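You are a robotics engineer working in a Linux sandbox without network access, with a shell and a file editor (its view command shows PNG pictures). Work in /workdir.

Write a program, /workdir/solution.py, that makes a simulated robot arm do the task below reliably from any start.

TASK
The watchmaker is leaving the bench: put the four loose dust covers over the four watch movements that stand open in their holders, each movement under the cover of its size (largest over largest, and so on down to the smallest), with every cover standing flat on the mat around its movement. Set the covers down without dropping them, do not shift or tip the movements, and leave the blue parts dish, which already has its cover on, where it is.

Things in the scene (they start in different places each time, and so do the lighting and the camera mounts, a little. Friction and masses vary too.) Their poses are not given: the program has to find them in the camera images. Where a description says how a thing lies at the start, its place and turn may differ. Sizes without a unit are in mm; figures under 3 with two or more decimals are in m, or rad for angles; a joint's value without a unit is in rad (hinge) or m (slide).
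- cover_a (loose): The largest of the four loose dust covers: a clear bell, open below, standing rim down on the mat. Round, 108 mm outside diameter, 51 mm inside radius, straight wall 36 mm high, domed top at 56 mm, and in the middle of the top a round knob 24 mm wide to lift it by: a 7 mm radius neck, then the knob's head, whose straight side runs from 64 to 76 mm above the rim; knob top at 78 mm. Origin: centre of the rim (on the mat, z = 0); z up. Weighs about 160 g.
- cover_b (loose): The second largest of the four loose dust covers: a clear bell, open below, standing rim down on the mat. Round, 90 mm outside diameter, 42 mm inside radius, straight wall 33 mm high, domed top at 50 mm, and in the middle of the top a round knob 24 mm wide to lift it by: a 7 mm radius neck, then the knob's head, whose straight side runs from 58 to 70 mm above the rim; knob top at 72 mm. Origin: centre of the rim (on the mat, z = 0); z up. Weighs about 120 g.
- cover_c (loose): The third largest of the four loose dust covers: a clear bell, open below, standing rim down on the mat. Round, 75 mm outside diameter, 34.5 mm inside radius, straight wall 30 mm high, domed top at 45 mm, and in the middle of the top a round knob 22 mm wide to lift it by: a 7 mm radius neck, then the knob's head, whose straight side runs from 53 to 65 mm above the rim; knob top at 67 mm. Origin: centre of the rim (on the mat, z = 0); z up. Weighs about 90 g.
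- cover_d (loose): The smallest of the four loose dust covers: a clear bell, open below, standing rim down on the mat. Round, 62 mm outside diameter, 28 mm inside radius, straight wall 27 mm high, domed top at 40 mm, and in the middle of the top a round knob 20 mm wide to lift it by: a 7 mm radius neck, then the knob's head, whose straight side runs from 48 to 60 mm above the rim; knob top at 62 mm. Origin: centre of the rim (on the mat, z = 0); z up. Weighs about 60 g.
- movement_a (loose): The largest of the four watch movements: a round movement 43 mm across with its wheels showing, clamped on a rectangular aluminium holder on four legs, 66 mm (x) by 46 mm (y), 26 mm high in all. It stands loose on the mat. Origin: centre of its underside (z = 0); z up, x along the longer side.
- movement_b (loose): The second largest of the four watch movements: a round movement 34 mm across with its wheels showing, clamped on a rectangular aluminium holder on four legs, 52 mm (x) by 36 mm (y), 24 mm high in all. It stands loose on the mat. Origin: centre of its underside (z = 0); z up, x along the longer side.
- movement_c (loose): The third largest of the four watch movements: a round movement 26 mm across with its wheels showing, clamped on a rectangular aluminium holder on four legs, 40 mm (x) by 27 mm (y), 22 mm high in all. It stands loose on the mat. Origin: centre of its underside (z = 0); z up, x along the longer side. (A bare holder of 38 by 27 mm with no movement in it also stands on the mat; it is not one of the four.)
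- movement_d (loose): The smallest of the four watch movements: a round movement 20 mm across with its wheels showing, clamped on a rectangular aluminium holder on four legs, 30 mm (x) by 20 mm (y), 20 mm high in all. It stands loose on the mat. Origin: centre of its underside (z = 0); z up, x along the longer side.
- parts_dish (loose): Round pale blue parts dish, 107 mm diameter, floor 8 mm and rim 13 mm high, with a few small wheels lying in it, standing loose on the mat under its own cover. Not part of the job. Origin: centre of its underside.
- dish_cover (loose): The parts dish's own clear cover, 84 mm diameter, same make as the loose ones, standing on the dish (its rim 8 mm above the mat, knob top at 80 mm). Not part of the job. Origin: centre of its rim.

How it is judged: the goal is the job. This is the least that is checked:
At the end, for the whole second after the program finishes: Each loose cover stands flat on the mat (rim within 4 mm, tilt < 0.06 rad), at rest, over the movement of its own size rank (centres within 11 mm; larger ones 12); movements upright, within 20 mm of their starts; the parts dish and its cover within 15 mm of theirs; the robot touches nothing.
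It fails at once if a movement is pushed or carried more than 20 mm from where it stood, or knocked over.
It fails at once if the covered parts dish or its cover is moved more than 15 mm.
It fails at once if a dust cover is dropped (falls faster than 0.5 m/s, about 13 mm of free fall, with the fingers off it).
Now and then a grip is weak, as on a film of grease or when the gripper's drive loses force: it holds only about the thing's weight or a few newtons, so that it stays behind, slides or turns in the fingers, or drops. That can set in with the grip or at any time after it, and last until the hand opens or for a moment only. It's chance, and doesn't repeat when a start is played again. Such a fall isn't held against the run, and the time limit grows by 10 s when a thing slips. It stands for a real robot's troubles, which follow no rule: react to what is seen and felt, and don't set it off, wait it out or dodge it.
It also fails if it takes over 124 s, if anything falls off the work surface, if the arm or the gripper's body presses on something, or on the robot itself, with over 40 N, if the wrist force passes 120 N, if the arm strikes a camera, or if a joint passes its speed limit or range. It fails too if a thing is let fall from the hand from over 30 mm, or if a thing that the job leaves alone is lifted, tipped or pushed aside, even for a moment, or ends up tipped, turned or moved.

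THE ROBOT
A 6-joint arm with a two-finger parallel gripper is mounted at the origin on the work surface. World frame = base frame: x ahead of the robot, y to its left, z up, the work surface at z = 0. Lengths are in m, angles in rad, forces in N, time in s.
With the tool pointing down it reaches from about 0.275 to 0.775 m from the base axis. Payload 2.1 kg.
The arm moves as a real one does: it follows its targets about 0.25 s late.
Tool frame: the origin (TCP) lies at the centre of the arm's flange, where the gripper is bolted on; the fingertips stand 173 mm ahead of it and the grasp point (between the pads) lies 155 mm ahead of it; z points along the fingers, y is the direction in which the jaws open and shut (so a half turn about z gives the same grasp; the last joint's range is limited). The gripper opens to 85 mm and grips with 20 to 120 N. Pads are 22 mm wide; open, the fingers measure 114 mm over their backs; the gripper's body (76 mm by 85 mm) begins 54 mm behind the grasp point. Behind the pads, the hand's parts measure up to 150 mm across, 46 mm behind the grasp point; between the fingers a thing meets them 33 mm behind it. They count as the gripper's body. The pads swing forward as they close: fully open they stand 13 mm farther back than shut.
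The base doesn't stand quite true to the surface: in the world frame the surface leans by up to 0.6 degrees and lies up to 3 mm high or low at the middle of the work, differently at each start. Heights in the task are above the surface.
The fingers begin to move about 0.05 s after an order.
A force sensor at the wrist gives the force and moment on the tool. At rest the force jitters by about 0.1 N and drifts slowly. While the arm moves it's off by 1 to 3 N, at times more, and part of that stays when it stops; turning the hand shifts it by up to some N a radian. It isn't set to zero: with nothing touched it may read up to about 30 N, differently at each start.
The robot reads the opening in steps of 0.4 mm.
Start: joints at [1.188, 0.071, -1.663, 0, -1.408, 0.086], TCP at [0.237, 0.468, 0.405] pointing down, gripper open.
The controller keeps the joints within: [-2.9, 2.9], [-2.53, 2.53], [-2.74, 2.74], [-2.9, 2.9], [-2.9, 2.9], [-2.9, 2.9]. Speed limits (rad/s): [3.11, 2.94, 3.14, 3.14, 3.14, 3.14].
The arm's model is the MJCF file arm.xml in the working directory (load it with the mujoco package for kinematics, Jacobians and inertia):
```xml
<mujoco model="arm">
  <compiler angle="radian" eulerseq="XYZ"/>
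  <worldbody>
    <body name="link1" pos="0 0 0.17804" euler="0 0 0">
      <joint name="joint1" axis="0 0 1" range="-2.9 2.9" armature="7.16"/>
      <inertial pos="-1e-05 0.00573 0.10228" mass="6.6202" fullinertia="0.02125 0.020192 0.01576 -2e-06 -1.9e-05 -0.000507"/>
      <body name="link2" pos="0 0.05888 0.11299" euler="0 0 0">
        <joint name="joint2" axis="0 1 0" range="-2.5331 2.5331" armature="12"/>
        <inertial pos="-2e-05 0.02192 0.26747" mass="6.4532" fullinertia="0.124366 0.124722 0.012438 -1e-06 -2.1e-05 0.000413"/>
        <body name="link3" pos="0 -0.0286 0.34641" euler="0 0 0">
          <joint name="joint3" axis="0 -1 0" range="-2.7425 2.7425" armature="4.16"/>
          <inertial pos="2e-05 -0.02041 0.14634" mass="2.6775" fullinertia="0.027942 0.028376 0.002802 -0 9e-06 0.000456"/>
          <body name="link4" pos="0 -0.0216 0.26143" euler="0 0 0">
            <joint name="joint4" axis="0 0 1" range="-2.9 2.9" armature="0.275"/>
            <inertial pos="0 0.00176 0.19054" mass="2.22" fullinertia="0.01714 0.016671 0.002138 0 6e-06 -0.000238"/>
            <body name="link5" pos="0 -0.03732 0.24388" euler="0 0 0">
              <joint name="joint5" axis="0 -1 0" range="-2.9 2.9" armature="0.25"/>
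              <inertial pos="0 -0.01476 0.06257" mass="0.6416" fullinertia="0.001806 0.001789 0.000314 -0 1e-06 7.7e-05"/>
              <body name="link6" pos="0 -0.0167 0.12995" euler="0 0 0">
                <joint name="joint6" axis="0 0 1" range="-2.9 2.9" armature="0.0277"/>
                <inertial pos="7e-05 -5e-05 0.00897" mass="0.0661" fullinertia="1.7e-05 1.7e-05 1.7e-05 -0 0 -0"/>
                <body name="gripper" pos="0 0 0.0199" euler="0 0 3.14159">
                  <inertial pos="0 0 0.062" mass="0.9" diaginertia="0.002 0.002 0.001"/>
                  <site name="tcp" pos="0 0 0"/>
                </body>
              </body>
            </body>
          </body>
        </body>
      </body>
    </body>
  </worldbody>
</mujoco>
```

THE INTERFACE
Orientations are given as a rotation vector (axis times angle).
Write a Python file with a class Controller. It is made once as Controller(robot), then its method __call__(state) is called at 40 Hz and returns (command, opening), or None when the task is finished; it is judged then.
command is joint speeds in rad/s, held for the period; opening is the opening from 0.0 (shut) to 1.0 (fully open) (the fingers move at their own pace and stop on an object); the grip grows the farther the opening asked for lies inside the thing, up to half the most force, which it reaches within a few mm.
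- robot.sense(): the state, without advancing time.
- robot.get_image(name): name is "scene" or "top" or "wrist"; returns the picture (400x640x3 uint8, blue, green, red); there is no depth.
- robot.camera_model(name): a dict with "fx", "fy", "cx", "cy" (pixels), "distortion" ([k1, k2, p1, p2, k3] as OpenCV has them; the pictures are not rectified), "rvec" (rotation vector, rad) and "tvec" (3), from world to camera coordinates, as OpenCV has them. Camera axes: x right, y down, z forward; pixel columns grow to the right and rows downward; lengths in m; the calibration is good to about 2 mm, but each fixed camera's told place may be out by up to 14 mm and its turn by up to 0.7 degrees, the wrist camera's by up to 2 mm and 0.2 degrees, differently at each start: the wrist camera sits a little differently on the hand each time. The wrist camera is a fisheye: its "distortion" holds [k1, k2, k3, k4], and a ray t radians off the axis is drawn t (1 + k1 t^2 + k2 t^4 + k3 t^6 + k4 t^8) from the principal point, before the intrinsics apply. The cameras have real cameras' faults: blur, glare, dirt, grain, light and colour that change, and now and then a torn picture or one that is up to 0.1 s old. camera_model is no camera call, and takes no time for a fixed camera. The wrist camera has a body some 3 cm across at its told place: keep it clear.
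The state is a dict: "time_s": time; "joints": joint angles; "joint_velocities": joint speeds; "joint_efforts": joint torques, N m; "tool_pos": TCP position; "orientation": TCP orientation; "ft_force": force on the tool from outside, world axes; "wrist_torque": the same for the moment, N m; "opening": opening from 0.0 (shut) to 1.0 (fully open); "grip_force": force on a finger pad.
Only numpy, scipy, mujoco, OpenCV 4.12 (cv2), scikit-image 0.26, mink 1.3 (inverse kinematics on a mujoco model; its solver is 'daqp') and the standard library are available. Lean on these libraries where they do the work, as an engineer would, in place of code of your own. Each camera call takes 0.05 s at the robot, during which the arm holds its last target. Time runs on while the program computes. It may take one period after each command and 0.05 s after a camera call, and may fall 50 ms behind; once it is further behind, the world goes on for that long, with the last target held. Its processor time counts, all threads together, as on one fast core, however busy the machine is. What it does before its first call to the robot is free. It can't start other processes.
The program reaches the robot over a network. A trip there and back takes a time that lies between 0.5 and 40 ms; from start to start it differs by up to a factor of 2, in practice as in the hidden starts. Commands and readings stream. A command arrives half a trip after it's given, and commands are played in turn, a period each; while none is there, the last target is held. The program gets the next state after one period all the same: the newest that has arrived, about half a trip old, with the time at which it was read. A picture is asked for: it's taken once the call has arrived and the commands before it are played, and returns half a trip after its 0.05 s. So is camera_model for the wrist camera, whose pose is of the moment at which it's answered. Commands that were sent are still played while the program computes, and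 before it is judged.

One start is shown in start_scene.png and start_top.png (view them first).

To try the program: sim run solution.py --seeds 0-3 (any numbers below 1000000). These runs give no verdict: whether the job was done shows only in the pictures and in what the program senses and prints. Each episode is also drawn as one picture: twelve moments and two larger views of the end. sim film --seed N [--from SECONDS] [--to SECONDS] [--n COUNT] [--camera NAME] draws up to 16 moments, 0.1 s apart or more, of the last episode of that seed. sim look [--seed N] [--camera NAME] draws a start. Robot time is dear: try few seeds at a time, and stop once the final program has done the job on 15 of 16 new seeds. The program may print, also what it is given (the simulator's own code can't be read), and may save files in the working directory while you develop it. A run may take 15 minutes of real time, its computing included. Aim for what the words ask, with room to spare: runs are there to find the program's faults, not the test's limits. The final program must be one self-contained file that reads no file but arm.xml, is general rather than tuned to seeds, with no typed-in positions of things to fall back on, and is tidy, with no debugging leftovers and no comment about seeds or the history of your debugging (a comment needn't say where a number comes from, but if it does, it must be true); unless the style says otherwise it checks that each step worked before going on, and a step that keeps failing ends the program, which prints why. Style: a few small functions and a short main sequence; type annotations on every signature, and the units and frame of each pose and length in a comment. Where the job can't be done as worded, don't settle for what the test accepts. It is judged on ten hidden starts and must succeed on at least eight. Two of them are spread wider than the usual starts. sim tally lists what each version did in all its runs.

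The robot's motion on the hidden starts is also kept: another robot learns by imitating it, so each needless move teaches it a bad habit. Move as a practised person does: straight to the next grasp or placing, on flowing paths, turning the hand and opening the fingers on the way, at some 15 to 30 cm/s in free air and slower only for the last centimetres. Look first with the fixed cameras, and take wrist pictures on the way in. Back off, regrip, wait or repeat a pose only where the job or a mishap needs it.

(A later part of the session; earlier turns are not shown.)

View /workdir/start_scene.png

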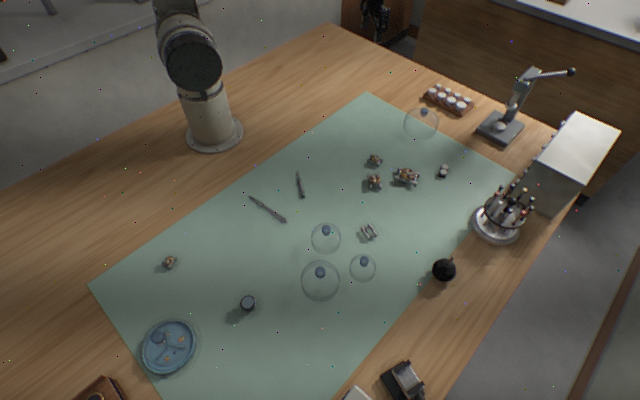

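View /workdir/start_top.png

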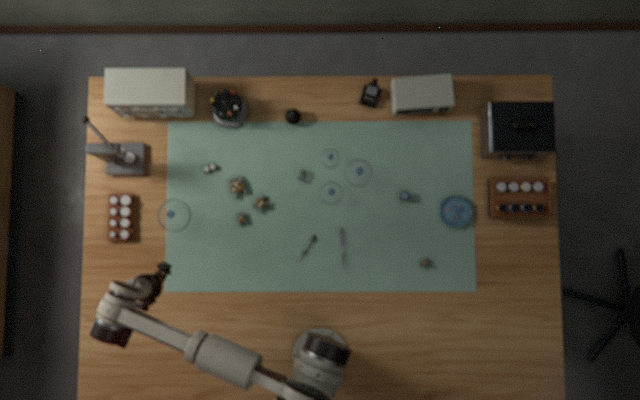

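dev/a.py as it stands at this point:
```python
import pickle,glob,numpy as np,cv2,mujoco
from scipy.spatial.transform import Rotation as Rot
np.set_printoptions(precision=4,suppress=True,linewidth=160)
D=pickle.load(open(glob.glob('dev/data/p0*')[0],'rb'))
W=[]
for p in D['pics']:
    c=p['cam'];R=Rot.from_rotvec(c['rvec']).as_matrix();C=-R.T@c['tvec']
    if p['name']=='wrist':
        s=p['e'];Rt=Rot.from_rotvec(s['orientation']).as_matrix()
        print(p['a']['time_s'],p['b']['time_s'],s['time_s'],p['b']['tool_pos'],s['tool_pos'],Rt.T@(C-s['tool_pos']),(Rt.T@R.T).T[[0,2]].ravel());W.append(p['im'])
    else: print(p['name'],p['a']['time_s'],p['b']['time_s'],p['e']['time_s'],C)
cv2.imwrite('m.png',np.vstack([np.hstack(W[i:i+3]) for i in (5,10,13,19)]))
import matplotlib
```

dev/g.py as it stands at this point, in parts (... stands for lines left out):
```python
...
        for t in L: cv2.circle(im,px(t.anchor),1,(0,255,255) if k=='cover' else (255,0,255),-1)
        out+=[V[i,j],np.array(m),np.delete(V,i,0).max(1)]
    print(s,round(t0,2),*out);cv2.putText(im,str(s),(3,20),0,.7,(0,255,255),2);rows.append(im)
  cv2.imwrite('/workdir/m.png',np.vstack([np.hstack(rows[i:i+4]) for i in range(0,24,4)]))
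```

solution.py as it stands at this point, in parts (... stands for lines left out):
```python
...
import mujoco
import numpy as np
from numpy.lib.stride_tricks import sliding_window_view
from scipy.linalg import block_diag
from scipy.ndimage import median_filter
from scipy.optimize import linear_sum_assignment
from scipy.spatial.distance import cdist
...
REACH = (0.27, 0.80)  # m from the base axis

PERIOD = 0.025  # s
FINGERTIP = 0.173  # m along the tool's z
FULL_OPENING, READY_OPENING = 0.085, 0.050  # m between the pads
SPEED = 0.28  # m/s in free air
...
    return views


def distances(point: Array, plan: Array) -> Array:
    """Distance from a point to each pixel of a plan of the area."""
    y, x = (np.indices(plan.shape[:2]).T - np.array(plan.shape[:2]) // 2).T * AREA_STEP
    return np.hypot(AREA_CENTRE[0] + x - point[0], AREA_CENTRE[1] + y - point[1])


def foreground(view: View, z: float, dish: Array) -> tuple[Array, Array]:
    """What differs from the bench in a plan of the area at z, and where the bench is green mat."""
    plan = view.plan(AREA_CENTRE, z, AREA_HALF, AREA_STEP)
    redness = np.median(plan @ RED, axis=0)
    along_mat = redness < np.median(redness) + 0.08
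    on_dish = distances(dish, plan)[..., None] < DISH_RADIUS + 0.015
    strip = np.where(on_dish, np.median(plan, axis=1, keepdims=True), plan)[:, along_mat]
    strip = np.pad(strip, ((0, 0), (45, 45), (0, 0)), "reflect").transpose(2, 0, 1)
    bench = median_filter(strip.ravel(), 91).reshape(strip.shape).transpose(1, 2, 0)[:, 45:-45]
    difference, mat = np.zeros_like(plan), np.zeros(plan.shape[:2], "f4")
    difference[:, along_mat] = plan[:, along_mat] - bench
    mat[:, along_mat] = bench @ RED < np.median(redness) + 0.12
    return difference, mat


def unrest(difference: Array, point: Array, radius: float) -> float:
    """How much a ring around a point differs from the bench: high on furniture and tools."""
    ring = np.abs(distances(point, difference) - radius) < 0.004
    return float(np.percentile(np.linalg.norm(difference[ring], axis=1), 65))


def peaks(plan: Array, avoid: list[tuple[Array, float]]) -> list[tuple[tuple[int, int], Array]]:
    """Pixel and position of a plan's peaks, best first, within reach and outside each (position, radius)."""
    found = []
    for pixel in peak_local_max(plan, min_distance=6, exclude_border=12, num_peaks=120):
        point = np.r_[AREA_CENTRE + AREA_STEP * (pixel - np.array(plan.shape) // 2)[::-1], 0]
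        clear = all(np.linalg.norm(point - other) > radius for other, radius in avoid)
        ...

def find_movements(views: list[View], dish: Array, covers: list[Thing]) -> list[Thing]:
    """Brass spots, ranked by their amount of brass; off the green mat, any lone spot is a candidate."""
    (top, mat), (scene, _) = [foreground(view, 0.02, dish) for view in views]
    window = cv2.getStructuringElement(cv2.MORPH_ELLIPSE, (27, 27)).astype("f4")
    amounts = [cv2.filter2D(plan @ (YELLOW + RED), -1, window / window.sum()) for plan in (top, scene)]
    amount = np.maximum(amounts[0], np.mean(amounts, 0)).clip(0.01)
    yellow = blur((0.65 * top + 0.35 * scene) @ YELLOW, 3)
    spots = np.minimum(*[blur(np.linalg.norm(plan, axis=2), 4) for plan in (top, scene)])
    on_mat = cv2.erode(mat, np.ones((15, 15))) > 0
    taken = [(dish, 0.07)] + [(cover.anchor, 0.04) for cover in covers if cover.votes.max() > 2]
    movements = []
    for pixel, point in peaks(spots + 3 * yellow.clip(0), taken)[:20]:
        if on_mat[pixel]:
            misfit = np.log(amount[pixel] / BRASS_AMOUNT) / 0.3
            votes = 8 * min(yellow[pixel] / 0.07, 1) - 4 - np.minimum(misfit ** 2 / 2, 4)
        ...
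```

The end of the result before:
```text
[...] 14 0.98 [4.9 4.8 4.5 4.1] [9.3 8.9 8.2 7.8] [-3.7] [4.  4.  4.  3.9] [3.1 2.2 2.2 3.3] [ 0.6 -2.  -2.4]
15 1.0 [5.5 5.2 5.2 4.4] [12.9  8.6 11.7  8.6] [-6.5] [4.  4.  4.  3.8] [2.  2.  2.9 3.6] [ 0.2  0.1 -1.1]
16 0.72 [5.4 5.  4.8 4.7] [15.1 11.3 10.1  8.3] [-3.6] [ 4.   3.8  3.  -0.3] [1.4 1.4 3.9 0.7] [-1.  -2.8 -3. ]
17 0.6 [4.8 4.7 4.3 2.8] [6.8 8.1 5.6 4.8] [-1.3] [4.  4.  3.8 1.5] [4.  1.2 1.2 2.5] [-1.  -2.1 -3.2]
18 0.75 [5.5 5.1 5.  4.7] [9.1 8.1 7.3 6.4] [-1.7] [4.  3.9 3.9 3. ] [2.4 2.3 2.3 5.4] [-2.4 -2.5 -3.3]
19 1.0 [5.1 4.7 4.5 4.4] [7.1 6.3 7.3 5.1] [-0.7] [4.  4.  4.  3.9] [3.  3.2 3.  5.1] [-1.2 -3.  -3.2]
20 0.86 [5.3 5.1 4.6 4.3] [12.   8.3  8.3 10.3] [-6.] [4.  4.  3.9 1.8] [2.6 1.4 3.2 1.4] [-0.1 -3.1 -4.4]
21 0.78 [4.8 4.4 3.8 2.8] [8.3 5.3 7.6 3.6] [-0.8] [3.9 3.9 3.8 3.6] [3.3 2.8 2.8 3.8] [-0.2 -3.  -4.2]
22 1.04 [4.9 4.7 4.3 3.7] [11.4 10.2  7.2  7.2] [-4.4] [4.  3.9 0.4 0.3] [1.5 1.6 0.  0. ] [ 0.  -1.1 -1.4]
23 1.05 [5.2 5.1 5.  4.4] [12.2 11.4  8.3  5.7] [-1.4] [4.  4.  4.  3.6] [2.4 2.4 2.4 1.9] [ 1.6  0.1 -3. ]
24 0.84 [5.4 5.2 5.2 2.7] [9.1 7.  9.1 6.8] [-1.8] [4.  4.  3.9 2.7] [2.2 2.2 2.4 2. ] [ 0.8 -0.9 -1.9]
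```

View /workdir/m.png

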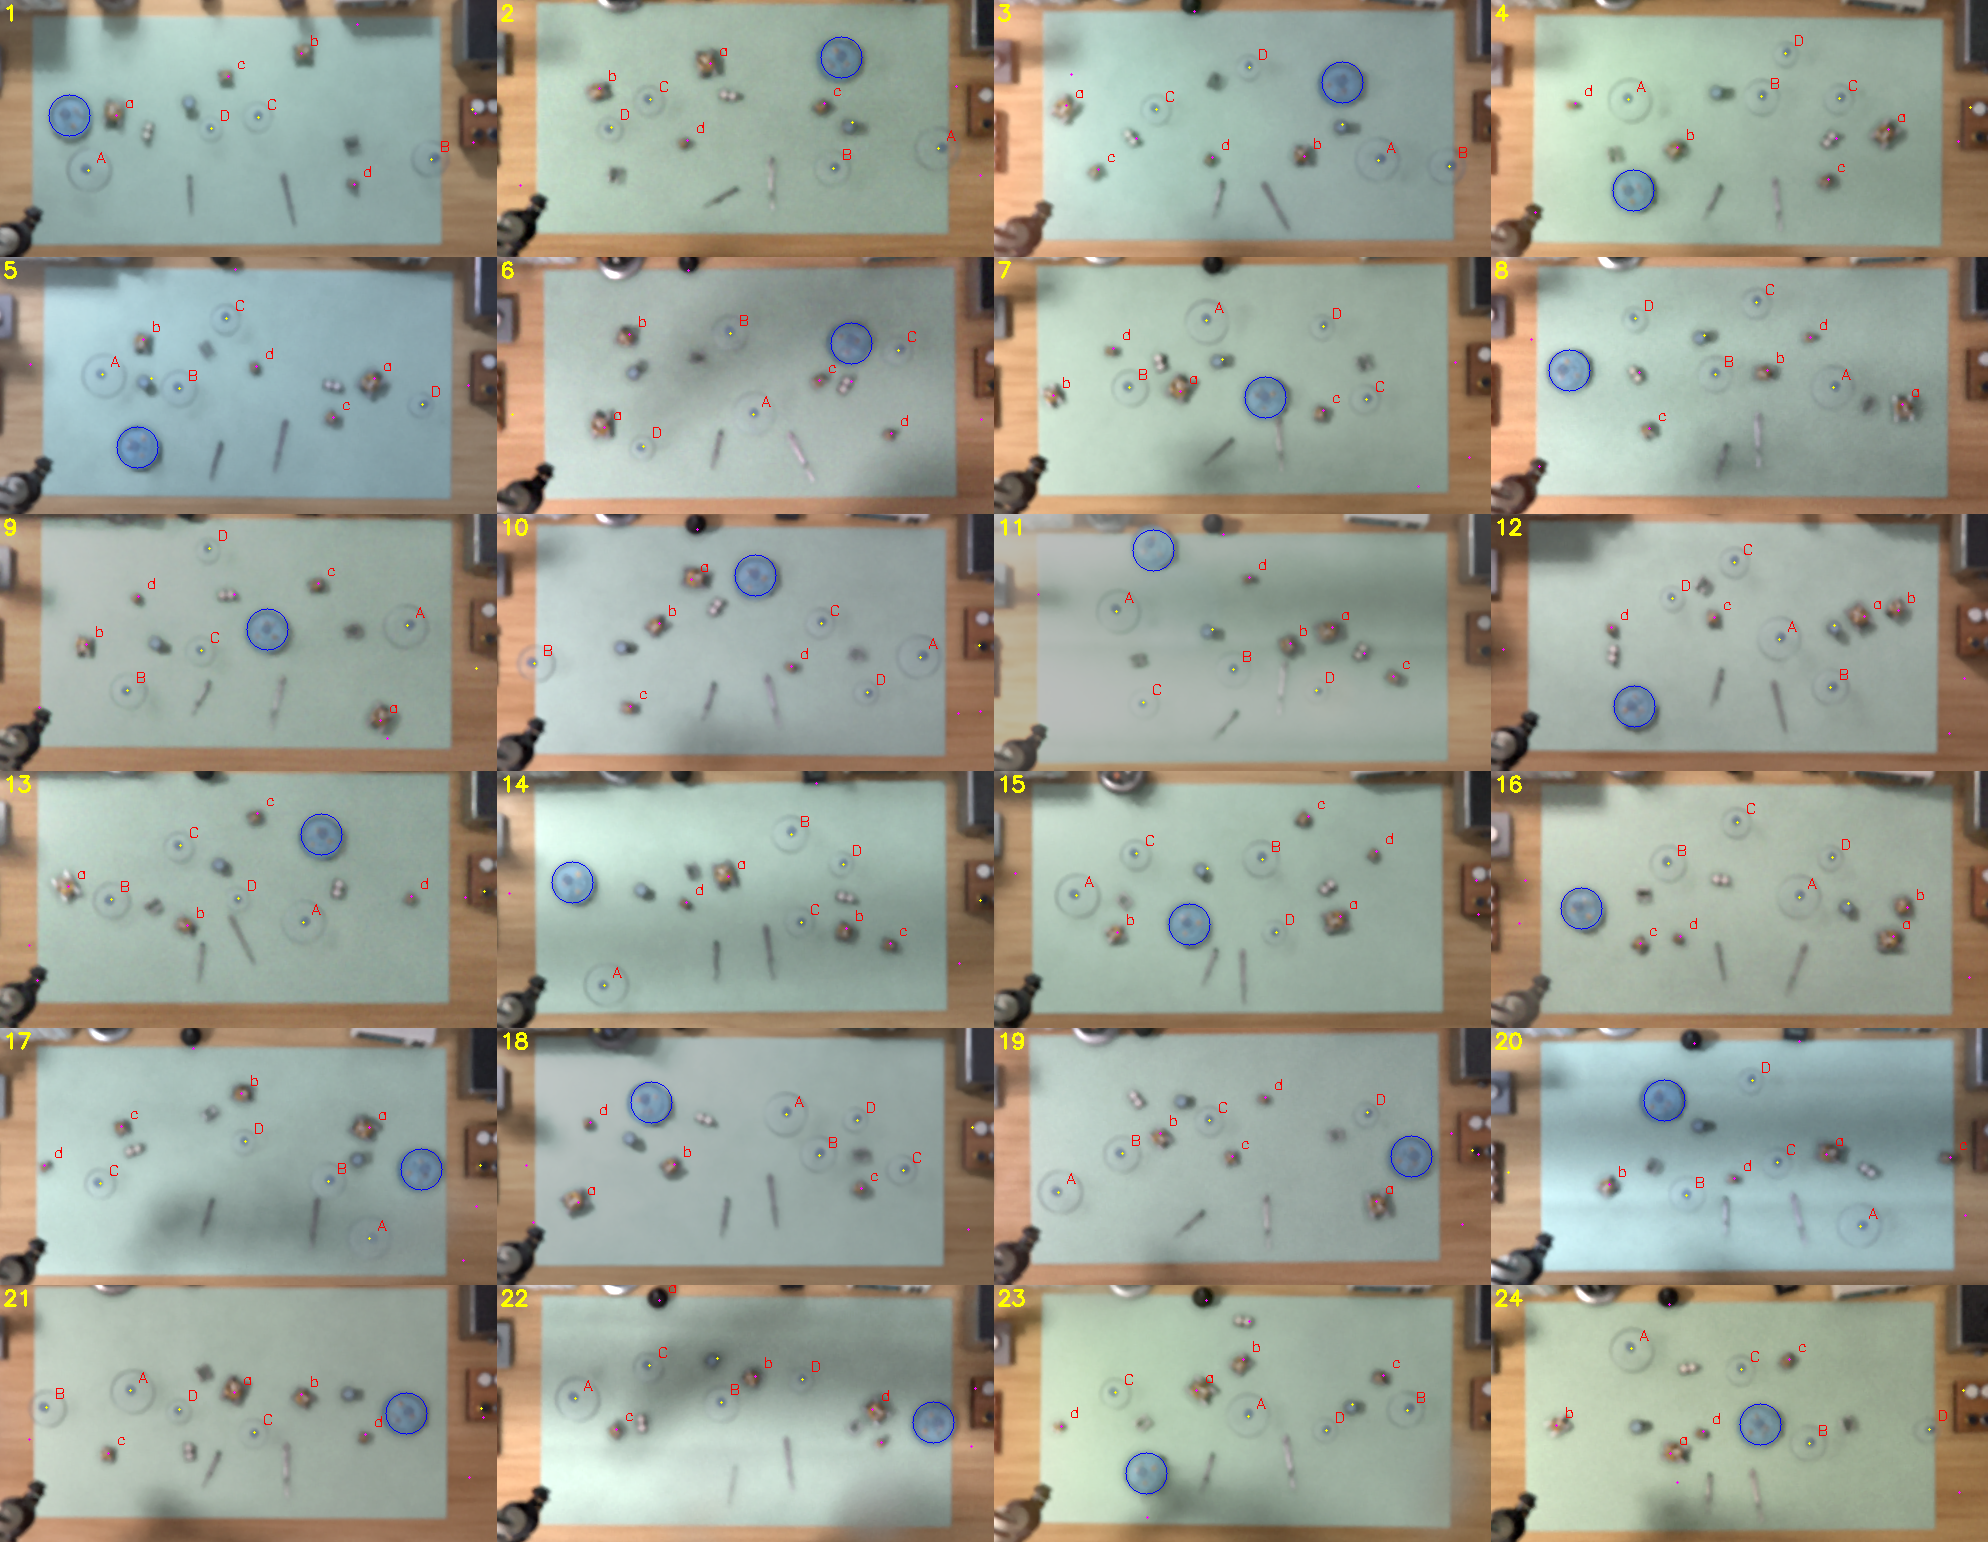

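```bash
cd /workdir; python - <<'E'
s=open('solution.py').read()
i=s.index('def distances(');j=s.index('def peaks(')
s=s[:i]+'''def distances(point: Array, plan: Array) -> Array:
    """Distance from a point to each pixel of a plan of the area."""
    y, x = [AREA_STEP * (np.arange(size, dtype="f4") - size // 2) for size in plan.shape[:2]]
    return np.hypot(x + float(AREA_CENTRE[0] - point[0]), y[:, None] + float(AREA_CENTRE[1] - point[1]))


def foreground(view: View, z: float, dish: Array) -> tuple[Array, Array]:
    """What differs from the bench in a plan of the area at z, and which rows lie well inside the mat."""
    plan = view.plan(AREA_CENTRE, z, AREA_HALF, AREA_STEP)
    redness = np.median(plan @ RED, axis=0)
    columns = redness < np.median(redness) + 0.08
    strip = plan[:, columns]
    typical = np.median(strip, axis=1, keepdims=True)
    rows = binary_erosion(typical[:, 0] @ RED < np.median(redness) + 0.15, iterations=7)
    brass = rows[:, None] & ((strip - typical) @ RED > 0.1)
    strip = np.where((brass | (distances(dish, plan)[:, columns] < 0.07))[..., None], typical, strip)
    strip = np.pad(strip, ((0, 0), (45, 45), (0, 0)), "reflect").transpose(2, 0, 1)
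    bench = median_filter(strip.ravel(), 91).reshape(strip.shape).transpose(1, 2, 0)[:, 45:-45]
    difference = np.zeros_like(plan)
    difference[:, columns] = plan[:, columns] - bench
    return difference, rows


def unrest(difference: Array, point: Array, radius: float) -> float:
    """How much a ring around a point differs from the bench: high on furniture and tools."""
    ring = np.abs(distances(point, difference) - radius) < 0.004
    return float(np.percentile(np.linalg.norm(difference[ring], axis=1), 65))


'''+s[j:]
s=s.replace("(top, mat), (scene, _)","(top, on_mat), (scene, _)").replace("    on_mat = cv2.erode(mat, np.ones((15, 15))) > 0\n","").replace("if on_mat[pixel]:","if on_mat[pixel[0]]:").replace("import median_filter","import binary_erosion, median_filter").replace("num_peaks=120","num_peaks=60")
s+='''

# ---------------------------------------------------------------- tracking, with the wrist camera

@dataclass
class Shot:
    """A wrist view and the hand's pose and motion when it was taken."""
    view: View
    tcp: Array
    axes: Array  # the tool's axes, as columns
    velocity: Array  # of the TCP, m/s
    spin: Array  # rad/s

    def shows(self, points: Array) -> Array:
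        """Which points (n, 3) lie in the picture and are not behind the hand."""
        eye, local = (self.view.eye - self.tcp) @ self.axes, (points - self.tcp) @ self.axes  # tool frame
        ray = local - eye
        at_tips = eye + ray * (FINGERTIP - eye[2]) / np.maximum(ray[:, 2:], 1e-3)
        behind = 0.011 - at_tips[:, 0]
        hidden = (behind > 0) & (np.abs(at_tips[:, 1]) < 0.05 + 1.6 * behind)
        pixels = self.view.project(points)
        return ~hidden & ((pixels > 6) & (pixels < (634, 394))).all(1)


class Bench:
    """A Kalman filter over where the things are.

    Its state: the fixed cameras' shift (2) and stretch (4), the surface's height and lean (3), the wrist
    camera's offset (3, tool frame), the age of the latest picture (1, s), then each thing's own offset (3).
    """
    MOUNT, AGE, OWN = slice(9, 12), 12, 13

    def __init__(self, things: list[Thing]) -> None:
        self.things, self.dish = things, things[0]
        spread = [0.015] * 2 + [0.01] * 4 + [0.002, 0.006, 0.006] + [0.001] * 3 + [0.0]
        for thing in things:
            spread += [0.006 if thing.kind == "movement" else 0.003] * 2 + [0.0005]
        self.state, self.covariance = np.zeros(len(spread)), np.diag(np.square(spread))
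        self.covers: list[Thing] = []  # by rank
        self.movements: list[Thing] = []  # by rank
        self.assign()

    def assign(self) -> None:
        """Give each rank to the cover and the movement that the evidence favours."""
        for kind, ranked in (("cover", self.covers), ("movement", self.movements)):
            things = [thing for thing in self.things if thing.kind == kind]
            if len(things) < 4:
                raise Mishap(f"fewer than four {kind}s can be seen")
            chosen = linear_sum_assignment(np.array([thing.votes for thing in things]).T, maximize=True)[1]
            ranked[:] = [things[i] for i in chosen]
            for thing in things:
                thing.rank = ranked.index(thing) if thing in ranked else int(thing.votes.argmax())

    def jacobian(self, thing: Thing) -> Array:
        """How a thing's position depends on the state."""
        lever = thing.anchor[:2] - AREA_CENTRE
        jacobian = np.zeros((3, len(self.state)))
        jacobian[:2, :2] = np.eye(2)
        jacobian[:, 2:9] = block_diag(lever, lever, np.r_[1, lever])
        own = self.OWN + 3 * self.things.index(thing)
        jacobian[:, own:own + 3] = np.eye(3)
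        return jacobian

    def position(self, thing: Thing) -> Array:
        return thing.anchor + self.jacobian(thing) @ self.state

    def doubt(self, thing: Thing) -> float:
        """Standard deviation of a thing's x or y, whichever is larger."""
        jacobian = self.jacobian(thing)[:2]
        return float(np.sqrt(np.linalg.eigvalsh(jacobian @ self.covariance @ jacobian.T)[-1]))

    def forget(self, index: int, spread: float) -> None:
        self.state[index] = self.covariance[index] = self.covariance[:, index] = 0
        self.covariance[index, index] = spread ** 2

    def relocate(self, thing: Thing, xy: Array, spread: float, height_spread: float) -> None:
        """Note that a thing now stands on the surface near xy."""
        own = self.OWN + 3 * self.things.index(thing)
        for axis, value in enumerate((spread, spread, height_spread)):
            self.forget(own + axis, value)
        for _ in range(3):
            thing.anchor = thing.anchor + np.r_[xy - self.position(thing)[:2], 0]
        thing.sightings, thing.in_view = 0, True

    def update(self, jacobian: Array, surprise: Array, noise: float) -> bool:
        """Take in a measurement, unless it is implausible."""
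        spread = jacobian @ self.covariance @ jacobian.T + noise ** 2 * np.eye(len(surprise))
        if surprise @ np.linalg.solve(spread, surprise) > 20:
            return False
        gain = np.linalg.solve(spread, jacobian @ self.covariance).T
        self.state += gain @ surprise
        self.covariance -= gain @ spread @ gain.T
        return True

    def observe(self, shot: Shot) -> None:
        """Refine each thing that a wrist picture shows, nearest first."""
        self.forget(self.AGE, 0.03)
        for thing in sorted(self.things, key=lambda t: np.linalg.norm(self.position(t) - shot.view.eye)):
            if thing.in_view:
                self.measure(thing, shot)
        self.assign()

    def measure(self, thing: Thing, shot: Shot) -> None:
        """Find one thing in a wrist picture; update its position and the evidence for its rank."""
        shape = DISH_SHAPE if thing.kind == "dish" else {"cover": knob_shape, "movement": disc_shape}[thing.kind](thing.rank)
        position = self.position(thing)
        centre = position + [0, 0, shape[:, 1].mean()]
        ray = centre - shot.view.eye
        distance, slope = np.linalg.norm(ray), ray[:2] / -ray[2]
        rim = centre + 0.8 * shape[0, 0] * np.c_[NORMALS[::6], np.zeros(8)]
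        if np.linalg.norm(slope) > 1.5 or distance > 0.55 or not shot.shows(rim).all():
            return
        slant = np.c_[np.eye(2), slope]  # from a displacement to its apparent x, y
        jacobian = slant @ self.jacobian(thing)
        jacobian[:, self.MOUNT] = -slant @ shot.axes
        jacobian[:, self.AGE] = slant @ (shot.velocity + np.cross(shot.spin, centre - shot.tcp))
        expected = position + np.r_[jacobian[:, 9:self.OWN] @ self.state[9:self.OWN], 0]
        search = min(0.004 + 3 * np.sqrt(np.linalg.eigvalsh(jacobian @ self.covariance @ jacobian.T)[-1]), 0.09)
        pixel = distance ** 2 / -ray[2] / shot.view.lens["fx"]  # m on the plane
        step = float(np.clip(0.7 * pixel, max(0.0005, search / 60), 0.0015))
        offset, fits = locate(thing, shot.view, expected, search, step)
        near = min(0.0015 / pixel, 1) ** 2
        found = offset is not None and self.update(jacobian, offset, 0.0003 + 0.6 * pixel)
        if search < 0.03 or found:
            thing.votes = thing.votes + 6 * near * (fits - 0.5)
        if found:
            thing.sightings += bool(near > 0.9)
            if thing.kind == "movement":
                note_clutter(thing, shot, expected + np.r_[offset, 0], near / (0.3 + slope @ slope) ** 2)


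def locate(thing: Thing, view: View, expected: Array, search: float, step: float) -> tuple[Array | None, Array]:
    """A thing's apparent x, y offset from `expected` (None if it is not there) and each rank's fit."""
    if thing.kind == "dish":
        (score,), (offset,) = match_outlines(view, expected, [DISH_SHAPE], BLUE, 0.015, search, step)
        return offset if score > 0.55 else None, np.zeros(4)
    if thing.kind == "cover":
        (score,), (offset,) = match_outlines(view, expected, [knob_shape(thing.rank)], BLUE + DARK / 3, 0.02, search, step)
        fits = glass_scores(view, expected + np.r_[offset, 0], max(step, 0.001))
        return offset if score > 0.6 and fits[thing.rank] > 0.3 else None, fits
    fits, offsets = match_outlines(view, expected, [disc_shape(rank) for rank in range(4)], YELLOW, 0.02, search, step)
    return offsets[fits.argmax()] if fits.max() > 0.5 else None, fits


CLUTTER_GRID = 0.002 * (np.indices((81, 81)).T - 40)  # x, y from a movement's centre


def note_clutter(movement: Thing, shot: Shot, apparent: Array, weight: float) -> None:
    """Add a picture's evidence of things that are not green mat around a movement."""
    redness = shot.view.plan(apparent, apparent[2] + 0.008, 0.08, 0.002) @ RED
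    coarse = CLUTTER_GRID[::4, ::4].reshape(-1, 2)
    shown = shot.shows(apparent + np.c_[coarse, np.full(len(coarse), 0.008)]).reshape(21, 21)
    weights = weight * (cv2.resize(shown.astype("f4"), (81, 81)) > 0.99)
    mat = np.percentile(redness[weights > 0], 40)
    movement.clutter = movement.clutter + weights * np.clip(redness - mat, -0.15, 0.15)
    movement.clutter_weight = movement.clutter_weight + weights


# ---------------------------------------------------------------- planning

def covered(bench: Bench, rank: int) -> bool:
    """Whether a cover stands around its movement."""
    cover, movement = bench.covers[rank], bench.movements[rank]
    offset = bench.position(cover) - bench.position(movement)
    return cover.in_view and not movement.in_view and np.linalg.norm(offset[:2]) < PLAY


def landing(bench: Bench, rank: int) -> tuple[Array, float]:
    """Where to stand a cover, off centre if neighbours crowd it, and the gap that leaves to them."""
    movement, radius = bench.movements[rank], COVER_RADIUS[rank]
    centre = bench.position(movement)
    discs = [(bench.position(bench.dish), DISH_RADIUS)]
    for other in set(range(4)) - {rank}:
        discs.append((bench.position(bench.covers[other]), COVER_RADIUS[other]))
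        if bench.movements[other].in_view:  # its cover is still to come, and can give way too
            discs.append((bench.position(bench.movements[other]), COVER_RADIUS[other] - 0.003))
    offsets = 0.0005 * (np.indices((29, 29)).reshape(2, -1).T - 14)
    offsets = offsets[np.linalg.norm(offsets, axis=1) <= 0.007]
    gaps = [np.linalg.norm(centre[:2] + offsets - point[:2], axis=1) - size for point, size in discs]
    clutter = binary_opening(movement.clutter / movement.clutter_weight + np.zeros((81, 81)) > 0.06, np.ones((2, 2)))
    reach = np.linalg.norm(CLUTTER_GRID, axis=2)
    points = CLUTTER_GRID[clutter & (reach > radius - 0.006) & (reach < radius + 0.016)]
    if len(points):
        gaps.append(cdist(offsets, points).min(1))
    outside, inside = np.min(gaps, 0) - radius, PLAY - np.linalg.norm(offsets, axis=1)
    best = np.argmax(np.minimum(outside, inside).clip(max=0.007) + 0.01 * inside)
    return centre + np.r_[offsets[best], 0], float(outside[best])


def next_rank(bench: Bench, ranks: list[int], hand: Array) -> int:
    """The first of the order with the least empty travel in which no cover is still in another's place."""
    covers, movements = [[bench.position(t)[:2] for t in things] for things in (bench.covers, bench.movements)]
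    in_the_way = cdist(movements, covers) < COVER_RADIUS[:, None] + COVER_RADIUS + 0.012

    def cost(order: tuple[int, ...]) -> float:
        starts = [hand[:2]] + [movements[rank] for rank in order]
        travel = sum(np.linalg.norm(covers[rank] - start) for rank, start in zip(order, starts))
        return travel + sum(in_the_way[rank, order[i + 1:]].sum() for i, rank in enumerate(order))

    return min(permutations(ranks), key=cost)[0]


def carry_height(bench: Bench, rank: int, start: Array, end: Array) -> float:
    """Height of the rim above the mat that clears everything on the straight way."""
    way = np.linspace(start[:2], end[:2], 100)
    tall = [(bench.dish, DISH_RADIUS, DISH_TOP)]
    tall += [(cover, COVER_RADIUS[cover.rank], KNOB_TOP[cover.rank]) for cover in bench.covers if cover.rank != rank]
    tops = [top for thing, radius, top in tall
            if np.linalg.norm(way - bench.position(thing)[:2], axis=1).min() < radius + COVER_RADIUS[rank] + 0.008]
    return max([CARRY_HEIGHT] + [top + 0.022 for top in tops])


# ---------------------------------------------------------------- the arm

@dataclass
class Stroke:
    """A smooth straight displacement; strokes that overlap in time add up to one flowing path."""
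    shift: Array
    duration: float
    ramp: float  # s of speeding up, and of slowing down
    time: float = 0.0

    def progress(self) -> float:
        """The share of the displacement done so far."""
        def ramped(time: float) -> float:
            rising = np.clip(time, 0, self.ramp)
            return rising / 2 - self.ramp / (2 * np.pi) * np.sin(np.pi * rising / self.ramp) + max(time - self.ramp, 0)
        cruise = self.duration - self.ramp
        return (ramped(self.time) - ramped(self.time - cruise)) / cruise


class Arm:
    """Moves the point between the fingertips, hand pointing down and turning with the base."""

    def __init__(self, robot: Any) -> None:
        self.model = mujoco.MjModel.from_xml_path("arm.xml")
        self.data = mujoco.MjData(self.model)
        self.robot, self.history = robot, deque(maxlen=24)
        self.sense(robot.sense())
        self.joints = np.array(self.state["joints"])  # target
        self.end = self.tip  # where the strokes under way will leave the fingertips
        self.strokes: list[Stroke] = []
        self.opening = FULL_OPENING  # target, m
        self.lens = robot.camera_model("wrist")
        rotation, eye = camera_pose(self.lens)
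        axes = Rotation.from_rotvec(self.state["orientation"]).as_matrix()
        self.mount = rotation @ axes, (eye - self.state["tool_pos"]) @ axes  # the camera in the tool frame

    def sense(self, state: dict[str, Any]) -> None:
        self.state = state
        self.history.append(state)
        self.tip = state["tool_pos"] + Rotation.from_rotvec(state["orientation"]).apply([0, 0, FINGERTIP])
        self.gap = state["opening"] * FULL_OPENING  # m between the pads

    def kinematics(self, joints: Array) -> tuple[Array, Array, Array]:
        """The TCP's position, axes and Jacobian."""
        self.data.qpos[:] = joints
        mujoco.mj_kinematics(self.model, self.data)
        mujoco.mj_comPos(self.model, self.data)
        jacobian = np.zeros((6, 6))
        mujoco.mj_jacSite(self.model, self.data, jacobian[:3], jacobian[3:], 0)
        return self.data.site_xpos[0].copy(), self.data.site_xmat[0].reshape(3, 3).copy(), jacobian

    def move_by(self, shift: Array, duration: float | None = None, ramp: float = RAMP) -> Stroke:
        """Begin a stroke; without a duration, at the free-air speed."""
        duration = duration or RAMP + np.linalg.norm(shift) / SPEED
        self.strokes.append(Stroke(np.array(shift), duration, min(ramp, duration / 2)))
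        self.end = self.end + shift
        return self.strokes[-1]

    def move_over(self, point: Array, duration: float | None = None) -> Stroke:
        return self.move_by(np.r_[point[:2] - self.end[:2], 0], duration)

    def move_to_height(self, z: float, duration: float | None = None) -> Stroke:
        return self.move_by(np.r_[0, 0, z - self.end[2]], duration)

    def target(self) -> Array:
        return self.end - sum(stroke.shift * (1 - stroke.progress()) for stroke in self.strokes)

    def halt(self, z: float | None = None) -> None:
        """Drop the strokes under way; with z, also take the target back to that height."""
        self.end, self.strokes = self.target(), []
        if z is not None:
            self.move_to_height(z, 2 * PERIOD)

    def step(self) -> Command:
        """Advance the strokes by one period."""
        for stroke in self.strokes:
            stroke.time += PERIOD
        self.strokes = [stroke for stroke in self.strokes if stroke.time < stroke.duration]
        target = self.target() + [0, 0, FINGERTIP]
        wanted = Rotation.from_euler("xz", [np.pi, np.arctan2(target[1], target[0])])
        joints = self.joints.copy()
        for _ in range(2):
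            tcp, axes, jacobian = self.kinematics(joints)
            error = np.r_[target - tcp, (wanted * Rotation.from_matrix(axes).inv()).as_rotvec()]
            joints += np.linalg.solve(jacobian.T @ jacobian + 1e-5 * np.eye(6), jacobian.T @ error)
        speeds = (joints - self.joints) / PERIOD
        speeds /= max(1, np.abs(speeds).max() / 2)
        self.joints = self.joints + speeds * PERIOD
        return speeds, self.opening / FULL_OPENING

    def shoot(self) -> Shot:
        """Take a wrist picture."""
        picture = self.robot.get_image("wrist")
        self.sense(self.robot.sense())
        times = np.array([state["time_s"] for state in self.history])
        joints = np.array([state["joints"] for state in self.history])
        rates = np.array([state["joint_velocities"] for state in self.history])
        unique = np.unique(times, return_index=True)[1]
        path = CubicHermiteSpline(times[unique], joints[unique], rates[unique])
        moment = times[-1] - PICTURE_AGE
        tcp, axes, jacobian = self.kinematics(path(moment))
        twist = jacobian @ path(moment, 1)
        view = View(log_colours(picture), self.lens, self.mount[0] @ axes.T, tcp + axes @ self.mount[1], True)
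        return Shot(view, tcp, axes, twist[:3], twist[3:])


# ---------------------------------------------------------------- the job

class Controller:
    def __init__(self, robot: Any) -> None:
        cv2.setNumThreads(1)
        self.robot, self.arm = robot, Arm(robot)
        self.bench: Bench
        self.held: Thing | None = None
        self.hang = 0.0  # m from the fingertips down to the held cover's rim
        self.steps = self.main()

    def __call__(self, state: dict[str, Any]) -> Command | None:
        self.arm.sense(state)
        try:
            return next(self.steps, None)
        except Mishap as mishap:
            print(f"Stopped: {mishap}.")
            return None

    def main(self) -> Steps:
        self.bench = Bench(survey(self.robot))
        self.arm.opening = READY_OPENING
        yield self.arm.step()
        self.look()
        attempts = [0] * 4
        while ranks := [rank for rank in range(4) if not covered(self.bench, rank)]:
            rank = next_rank(self.bench, ranks, self.arm.end)
            attempts[rank] += 1
            if attempts[rank] > ATTEMPTS:
                raise Mishap(f"cover {'abcd'[rank]} failed {ATTEMPTS} times")
            try:
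                yield from self.pick(self.bench.covers[rank])
                yield from self.place()
            except Mishap as mishap:
                print(f"Cover {'abcd'[rank]}: {mishap}.")
            yield from self.withdraw()
        yield from self.wait(0.8)
        print("All four movements are covered.")

    def look(self) -> None:
        self.bench.observe(self.arm.shoot())

    def tick(self) -> Steps:
        """One period, checking that a held cover is still in the fingers."""
        yield self.arm.step()
        if self.held and self.arm.gap < 2 * KNOB_RADIUS[self.held.rank] - 0.004:
            self.bench.relocate(self.held, self.arm.tip[:2], 0.025, 0.005)
            self.held = None
            raise Mishap("it slipped from the fingers")

    def wait(self, duration: float, until: Callable[[], bool] = lambda: False) -> Steps:
        for _ in range(round(duration / PERIOD)):
            if until():
                return
            yield from self.tick()

    def follow(self, stroke: Stroke, left: float = 0.0) -> Steps:
        """Run until a stroke has `left` seconds to go."""
        yield from self.wait(stroke.duration - stroke.time - left)

    def travel(self, goal: Callable[[], Array], z: float) -> Steps:
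        """Go over a goal at height z, correcting for what wrist pictures show on the way in."""
        if z > self.arm.end[2]:
            yield from self.follow(self.arm.move_to_height(z), BLEND)
        stroke = self.arm.move_over(goal())
        self.arm.move_to_height(z, stroke.duration)
        for left in (1.3, 0.75, 0.25):
            if stroke.duration > left + 0.3:
                yield from self.follow(stroke, left)
                self.look()
                self.arm.move_over(goal(), max(left, 0.4))

    def confirm(self, thing: Callable[[], Thing], goal: Callable[[], Array]) -> Steps:
        """Before going down: make sure the thing was seen closely and the hand is heading over it."""
        for _ in range(8):
            if thing().sightings and self.bench.doubt(thing()) < 0.0025:
                return
            yield from self.wait(0.2)
            self.look()
            yield from self.follow(self.arm.move_over(goal()), BLEND)
        raise Mishap(f"the {thing().kind} is not where it was expected")

    def lower(self, z: float, duration: float, goal: Callable[[], Array]) -> Steps:
        """Go down to z, with a last correction from a picture on the way."""
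        stroke = self.arm.move_to_height(z, duration)
        yield from self.wait(0.3)
        self.look()
        self.arm.move_over(goal(), 0.3)

    def pick(self, cover: Thing) -> Steps:
        arm, bench = self.arm, self.bench
        where = lambda: bench.position(cover)
        yield from self.travel(where, where()[2] + TRAVEL_HEIGHT)
        yield from self.confirm(lambda: cover, where)
        grasp_height = lambda: where()[2] + DOME_TOP[cover.rank] + 0.004
        yield from self.lower(grasp_height(), 0.8, where)
        arm.move_to_height(grasp_height(), 0.5)
        yield from self.wait(2.0, lambda: np.linalg.norm(arm.tip - arm.end) < 0.004)
        arm.opening = 2 * KNOB_RADIUS[cover.rank] - 0.008
        yield from self.wait(1.5, lambda: arm.state["grip_force"] > 20)
        yield from self.wait(0.1)
        if abs(arm.gap - 2 * KNOB_RADIUS[cover.rank]) > 0.004:
            bench.relocate(cover, where()[:2], 0.008, 0.002)
            raise Mishap("the fingers did not close on the knob")
        self.hang = arm.tip[2] - where()[2]
        self.held, cover.in_view = cover, False

    def place(self) -> Steps:
        arm, bench, cover = self.arm, self.bench, self.held
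        where = lambda: landing(bench, cover.rank)[0]
        height = carry_height(bench, cover.rank, arm.end, where())
        yield from self.travel(where, max(where()[2], arm.end[2] - self.hang) + height + self.hang)
        yield from self.confirm(lambda: bench.movements[cover.rank], where)
        yield from self.lower(where()[2] + self.hang + 0.038, 0.45 + (height - 0.038) / 0.2, where)
        yield from self.wait(1.5, lambda: np.linalg.norm((arm.tip - arm.end)[:2]) < 0.002 and arm.target()[2] < arm.end[2] + 0.003)
        rest = arm.state["ft_force"][2]
        touching = lambda: arm.state["ft_force"][2] - rest > CONTACT_FORCE
        stroke = arm.move_to_height(where()[2] + self.hang + 0.006, 0.8)
        yield from self.wait(0.45, touching)
        arm.move_by(np.array([0, 0, -0.016]), 1.4, 0.2)
        yield from self.wait(2.0, touching)
        arm.halt(arm.tip[2])
        yield from self.wait(0.15)
        movement = bench.movements[cover.rank]
        bench.relocate(cover, arm.tip[:2], 0.003, 0.0005)
        self.held, movement.in_view = None, False

    def withdraw(self) -> Steps:
        """Open, rise clear of the knobs and look back."""
        arm = self.arm
        arm.halt()
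        arm.opening = READY_OPENING
        yield from self.wait(1.0, lambda: arm.gap > 0.030)
        stroke = arm.move_to_height(max(arm.end[2], self.bench.position(self.bench.dish)[2] + TRAVEL_HEIGHT))
        yield from self.follow(stroke, BLEND)
        self.look()
'''
s=s.replace("import binary_erosion,","import binary_erosion, binary_opening,").replace("from scipy.linalg","from scipy.interpolate import CubicHermiteSpline\nfrom scipy.linalg").replace("FINGERTIP = 0.173","PICTURE_AGE = 0.05  # s from taking a picture to the first reading after it\nFINGERTIP = 0.173")
open('solution.py','w').write(s)
E
python dev/g.py | cut -c1-200 | sed -E 's/^([0-9]+ [0-9.]+) (\[[^]]*\] ){3}/\1 /'
cat > dev/tail.py <<'E'


import pickle as _pk, time as _tm
_C=Controller
class _R:
    def __init__(s,r): s.r=r; s.calls=[]
    def sense(s): v=s.r.sense(); s.calls.append(('sense',None,v)); return v
    def get_image(s,n): v=s.r.get_image(n); s.calls.append(('img',n,v)); return v
    def camera_model(s,n): v=s.r.camera_model(n); s.calls.append(('cam',n,v)); return v
class Controller(_C):
    def __init__(s,robot):
        s.rr=_R(robot); s.log=[]; super().__init__(s.rr)
    def __call__(s,st):
        s.rr.calls.append(('tick',None,st))
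        try: o=super().__call__(st)
        except Exception:
            import traceback; print(traceback.format_exc()); o=None
        g=s.steps;n=[]
        while g is not None and hasattr(g,'gi_code'): n.append(g.gi_code.co_name); g=g.gi_yieldfrom
        s.log.append(dict(st=st,tip=s.arm.tip,target=s.arm.target(),ph='/'.join(n[1:-1]),op=s.arm.opening,hang=s.hang))
        if o is None:
            f=f'dev/data/r_{_tm.time_ns()}.pkl'; _pk.dump(dict(calls=s.rr.calls,log=s.log),open(f,'wb')); print(f)
        return o
E
cat > dev/run.sh <<'E'
cd /workdir; cat solution.py dev/tail.py > dev/logged.py; sim run dev/logged.py --seeds $1 > dev/last.log 2>&1
python - <<'P'
import re,os
s=None
for l in open('/workdir/dev/last.log'):
    m=re.match(r'seed (\d+):',l)
    if m: s=m[1]
    m=re.search(r'dev/data/r_\d+.pkl',l)
    if m: os.rename('/workdir/'+m[0],f'/workdir/dev/data/r{s}.pkl')
    elif 'printed:' not in l: print(l.rstrip())
P
E
bash dev/run.sh 2
```

```text
1 1.05 [4.  4.  4.  3.9] [4.1 2.4 2.4 3.5] [-0.2 -1.4 -2.4]
2 0.63 [4.  3.9 3.8 3.5] [2.3 2.1 4.5 2.1] [-2.6 -3.4 -3.9]
3 0.86 [4.  4.  3.1 3.5] [1.9 1.9 3.  3. ] [-2.3 -2.4 -3.3]
4 0.9 [4.  4.  4.  2.6] [2.3 2.3 3.  5.4] [-2.9 -3.2 -3.7]
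5 0.87 [4.  4.  4.  3.9] [3.1 2.9 4.9 2.9] [-0.9 -2.9 -3.6]
6 0.92 [4.  4.  3.9 3.6] [1.  2.3 2.3 0.2] [ 3.4 -1.3 -2.5]
7 0.65 [4.  3.9 3.9 1.9] [3.8 2.3 2.3 5.1] [-3.1 -3.2 -3.3]
8 0.88 [4.  4.  3.9 3.9] [3.7 2.2 2.2 3.7] [-2.1 -2.9 -4.3]
9 0.68 [4.  3.9 3.8 3.7] [3.7 0.9 6.2 0.9] [-2.4 -2.9 -3.2]
10 0.58 [4.  4.  4.  3.5] [2.7 2.5 2.7 2.5] [-2.4 -2.4 -2.6]
11 0.74 [4.  4.  4.  3.8] [2.8 2.5 2.5 6.2] [-3.2 -3.7 -4.3]
12 0.53 [4.  4.  3.9 3.9] [4.2 2.  3.5 2. ] [-0.2 -2.5 -3.1]
13 0.7 [4.  3.9 3.9 3.9] [1.7 1.7 3.  3. ] [-2.8 -3.4 -4.1]
14 0.74 [4.  4.  4.  3.9] [2.2 2.2 3.5 5.7] [-2.  -2.4 -2.5]
15 0.75 [4.  4.  4.  3.8] [2.1 2.1 3.  3.6] [ 0.2  0.1 -1.1]
16 0.73 [4.  3.8 3.8 2.9] [1.9 1.9 2.9 3.9] [-1.  -2.8 -3. ]
17 0.73 [4.  4.  4.  1.5] [4.  1.6 1.6 3.5] [-2.1 -3.2 -3.5]
18 0.83 [4.  3.9 3.8 3. ] [2.5 2.1 2.1 5.4] [-2.4 -2.5 -3.3]
19 0.97 [4.  4.  4.  3.9] [3.  3.1 3.  5.1] [-1.2 -3.  -3.2]
20 0.83 [4.  4.  4.  1.8] [2.7 2.5 1.8 1.8] [-3.9 -4.4 -5.4]
21 0.58 [3.9 3.9 3.8 3.6] [3.3 2.8 2.8 3.9] [-0.2 -3.  -4.2]
22 0.62 [4.  4.  3.9 3.6] [2.  2.  3.7 4.7] [-1.1 -1.4 -3.2]
23 0.56 [4.  4.  4.  3.6] [1.6 0.1 2.3 1.2] [ 3.9 -1.3 -2.2]
24 0.51 [4.  4.  3.9 2.7] [2.3 2.3 2.4 4.6] [-1.9 -3.3 -3.3]
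seed 2: ran (37.98 s, 0.27 s of it while the program computed)
  peaks (forces smoothed over 0.04 s; joint_speed as a share of its limit): {'wrist_N': 32.29, 'joint_speed': 0.21}
    All four movements are covered.
seed 2 drawn, picture: /workdir/pics/film_26_2.png
1 run
```

View /workdir/pics/film_26_2.png

```bash
cd /workdir; cat > dev/h.py <<'E'
import sys,pickle,numpy as np
np.set_printoptions(precision=1,suppress=True,linewidth=160)
L=pickle.load(open(f'/workdir/dev/data/r{sys.argv[1]}.pkl','rb'))['log']
a,b,k=map(float,sys.argv[2:5])
for i,l in enumerate(L):
    s=l['st']
    if a<s['time_s']<b and i%k==0: print(f"{s['time_s']:.2f} {l['ph']:22s}",l['tip']*1000,(l['target']-l['tip'])*1000,s['ft_force'],f"gap {s['opening']*85:.1f} ({l['op']*1000:.0f}) grip {s['grip_force']:.0f}")
E
python dev/h.py 2 0 13 3
cat > dev/replay.py <<'E'
"""replay a log through the present solution's perception"""
import sys,pickle,numpy as np,cv2;sys.path.insert(0,'/workdir')
import solution as S
np.set_printoptions(precision=2,suppress=True,linewidth=180)
class R:
    def __init__(s,c): s.c=c;s.i=0
    def nx(s,k):
        x=s.c[s.i];s.i+=1
        if x[0]!=k: raise EOFError(f'diverged at {s.i}: {x[0]} vs {k}')
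        return x[2]
    def sense(s): return s.nx('sense')
    def get_image(s,n): return s.nx('img')
    def camera_model(s,n): return s.nx('cam')
def replay(seed):
    r=R(pickle.load(open(f'/workdir/dev/data/r{seed}.pkl','rb'))['calls']);c=S.Controller(r);replay.c=c
    try:
        while c(r.nx('tick')) is not None: pass
    except (EOFError,IndexError) as e: print(e)
    return c
if __name__=='__main__':
    loc=S.locate;obs=S.Bench.observe;ims=[];import time
    def locate(t,v,e,search,step,*a):
        o,f=loc(t,v,e,search,step,*a)
        print(f'   {t.kind:8s}{t.rank} d={np.linalg.norm(e-v.eye):.2f} search {search*1e3:.0f} step {step*1e3:.1f}',None if o is None else o*1e3,f,'abs',None if o is None else (e[:2]+o)*1e3);return o,f
    def observe(b,shot):
        print('t',replay.c.arm.state['time_s'],'tip',replay.c.arm.tip,'v',shot.velocity);t0=time.time();obs(b,shot)
        print('   -> age',b.state[12]*1e3,'plane',b.state[6:9]*1e3,'mount',b.state[9:12]*1e3,f'{(time.time()-t0)*1e3:.0f}ms')
        im=np.exp(shot.view.image)-8;im=np.clip(im*150/np.median(im[50:250,200:440]),0,255).astype('u1');cv2.putText(im,f"{replay.c.arm.state['time_s']:.1f}",(5,25),0,.8,(0,255,255),2);ims.append(im)
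    S.locate=locate;S.Bench.observe=observe
    c=replay(sys.argv[1])
    a=int(sys.argv[2]) if len(sys.argv)>2 else 0
    ims=(ims[a:]+[ims[0]*0]*12)[:12]
    cv2.imwrite('/workdir/m.png',np.vstack([np.hstack(ims[i:i+3]) for i in range(0,12,3)]))
E
python dev/replay.py 2 | head -150
```

View /workdir/m.png

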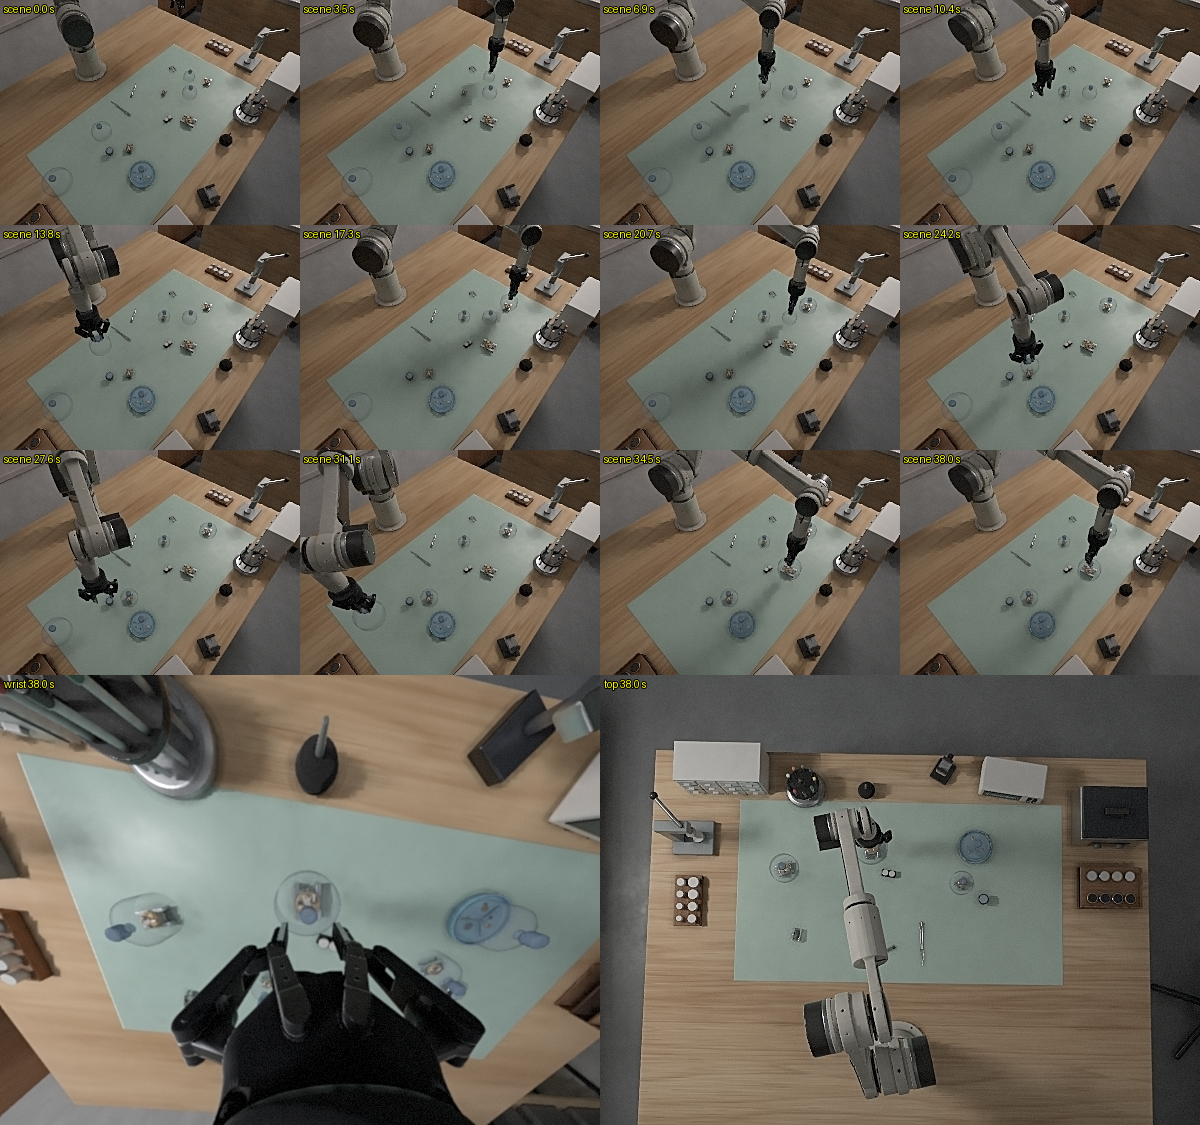

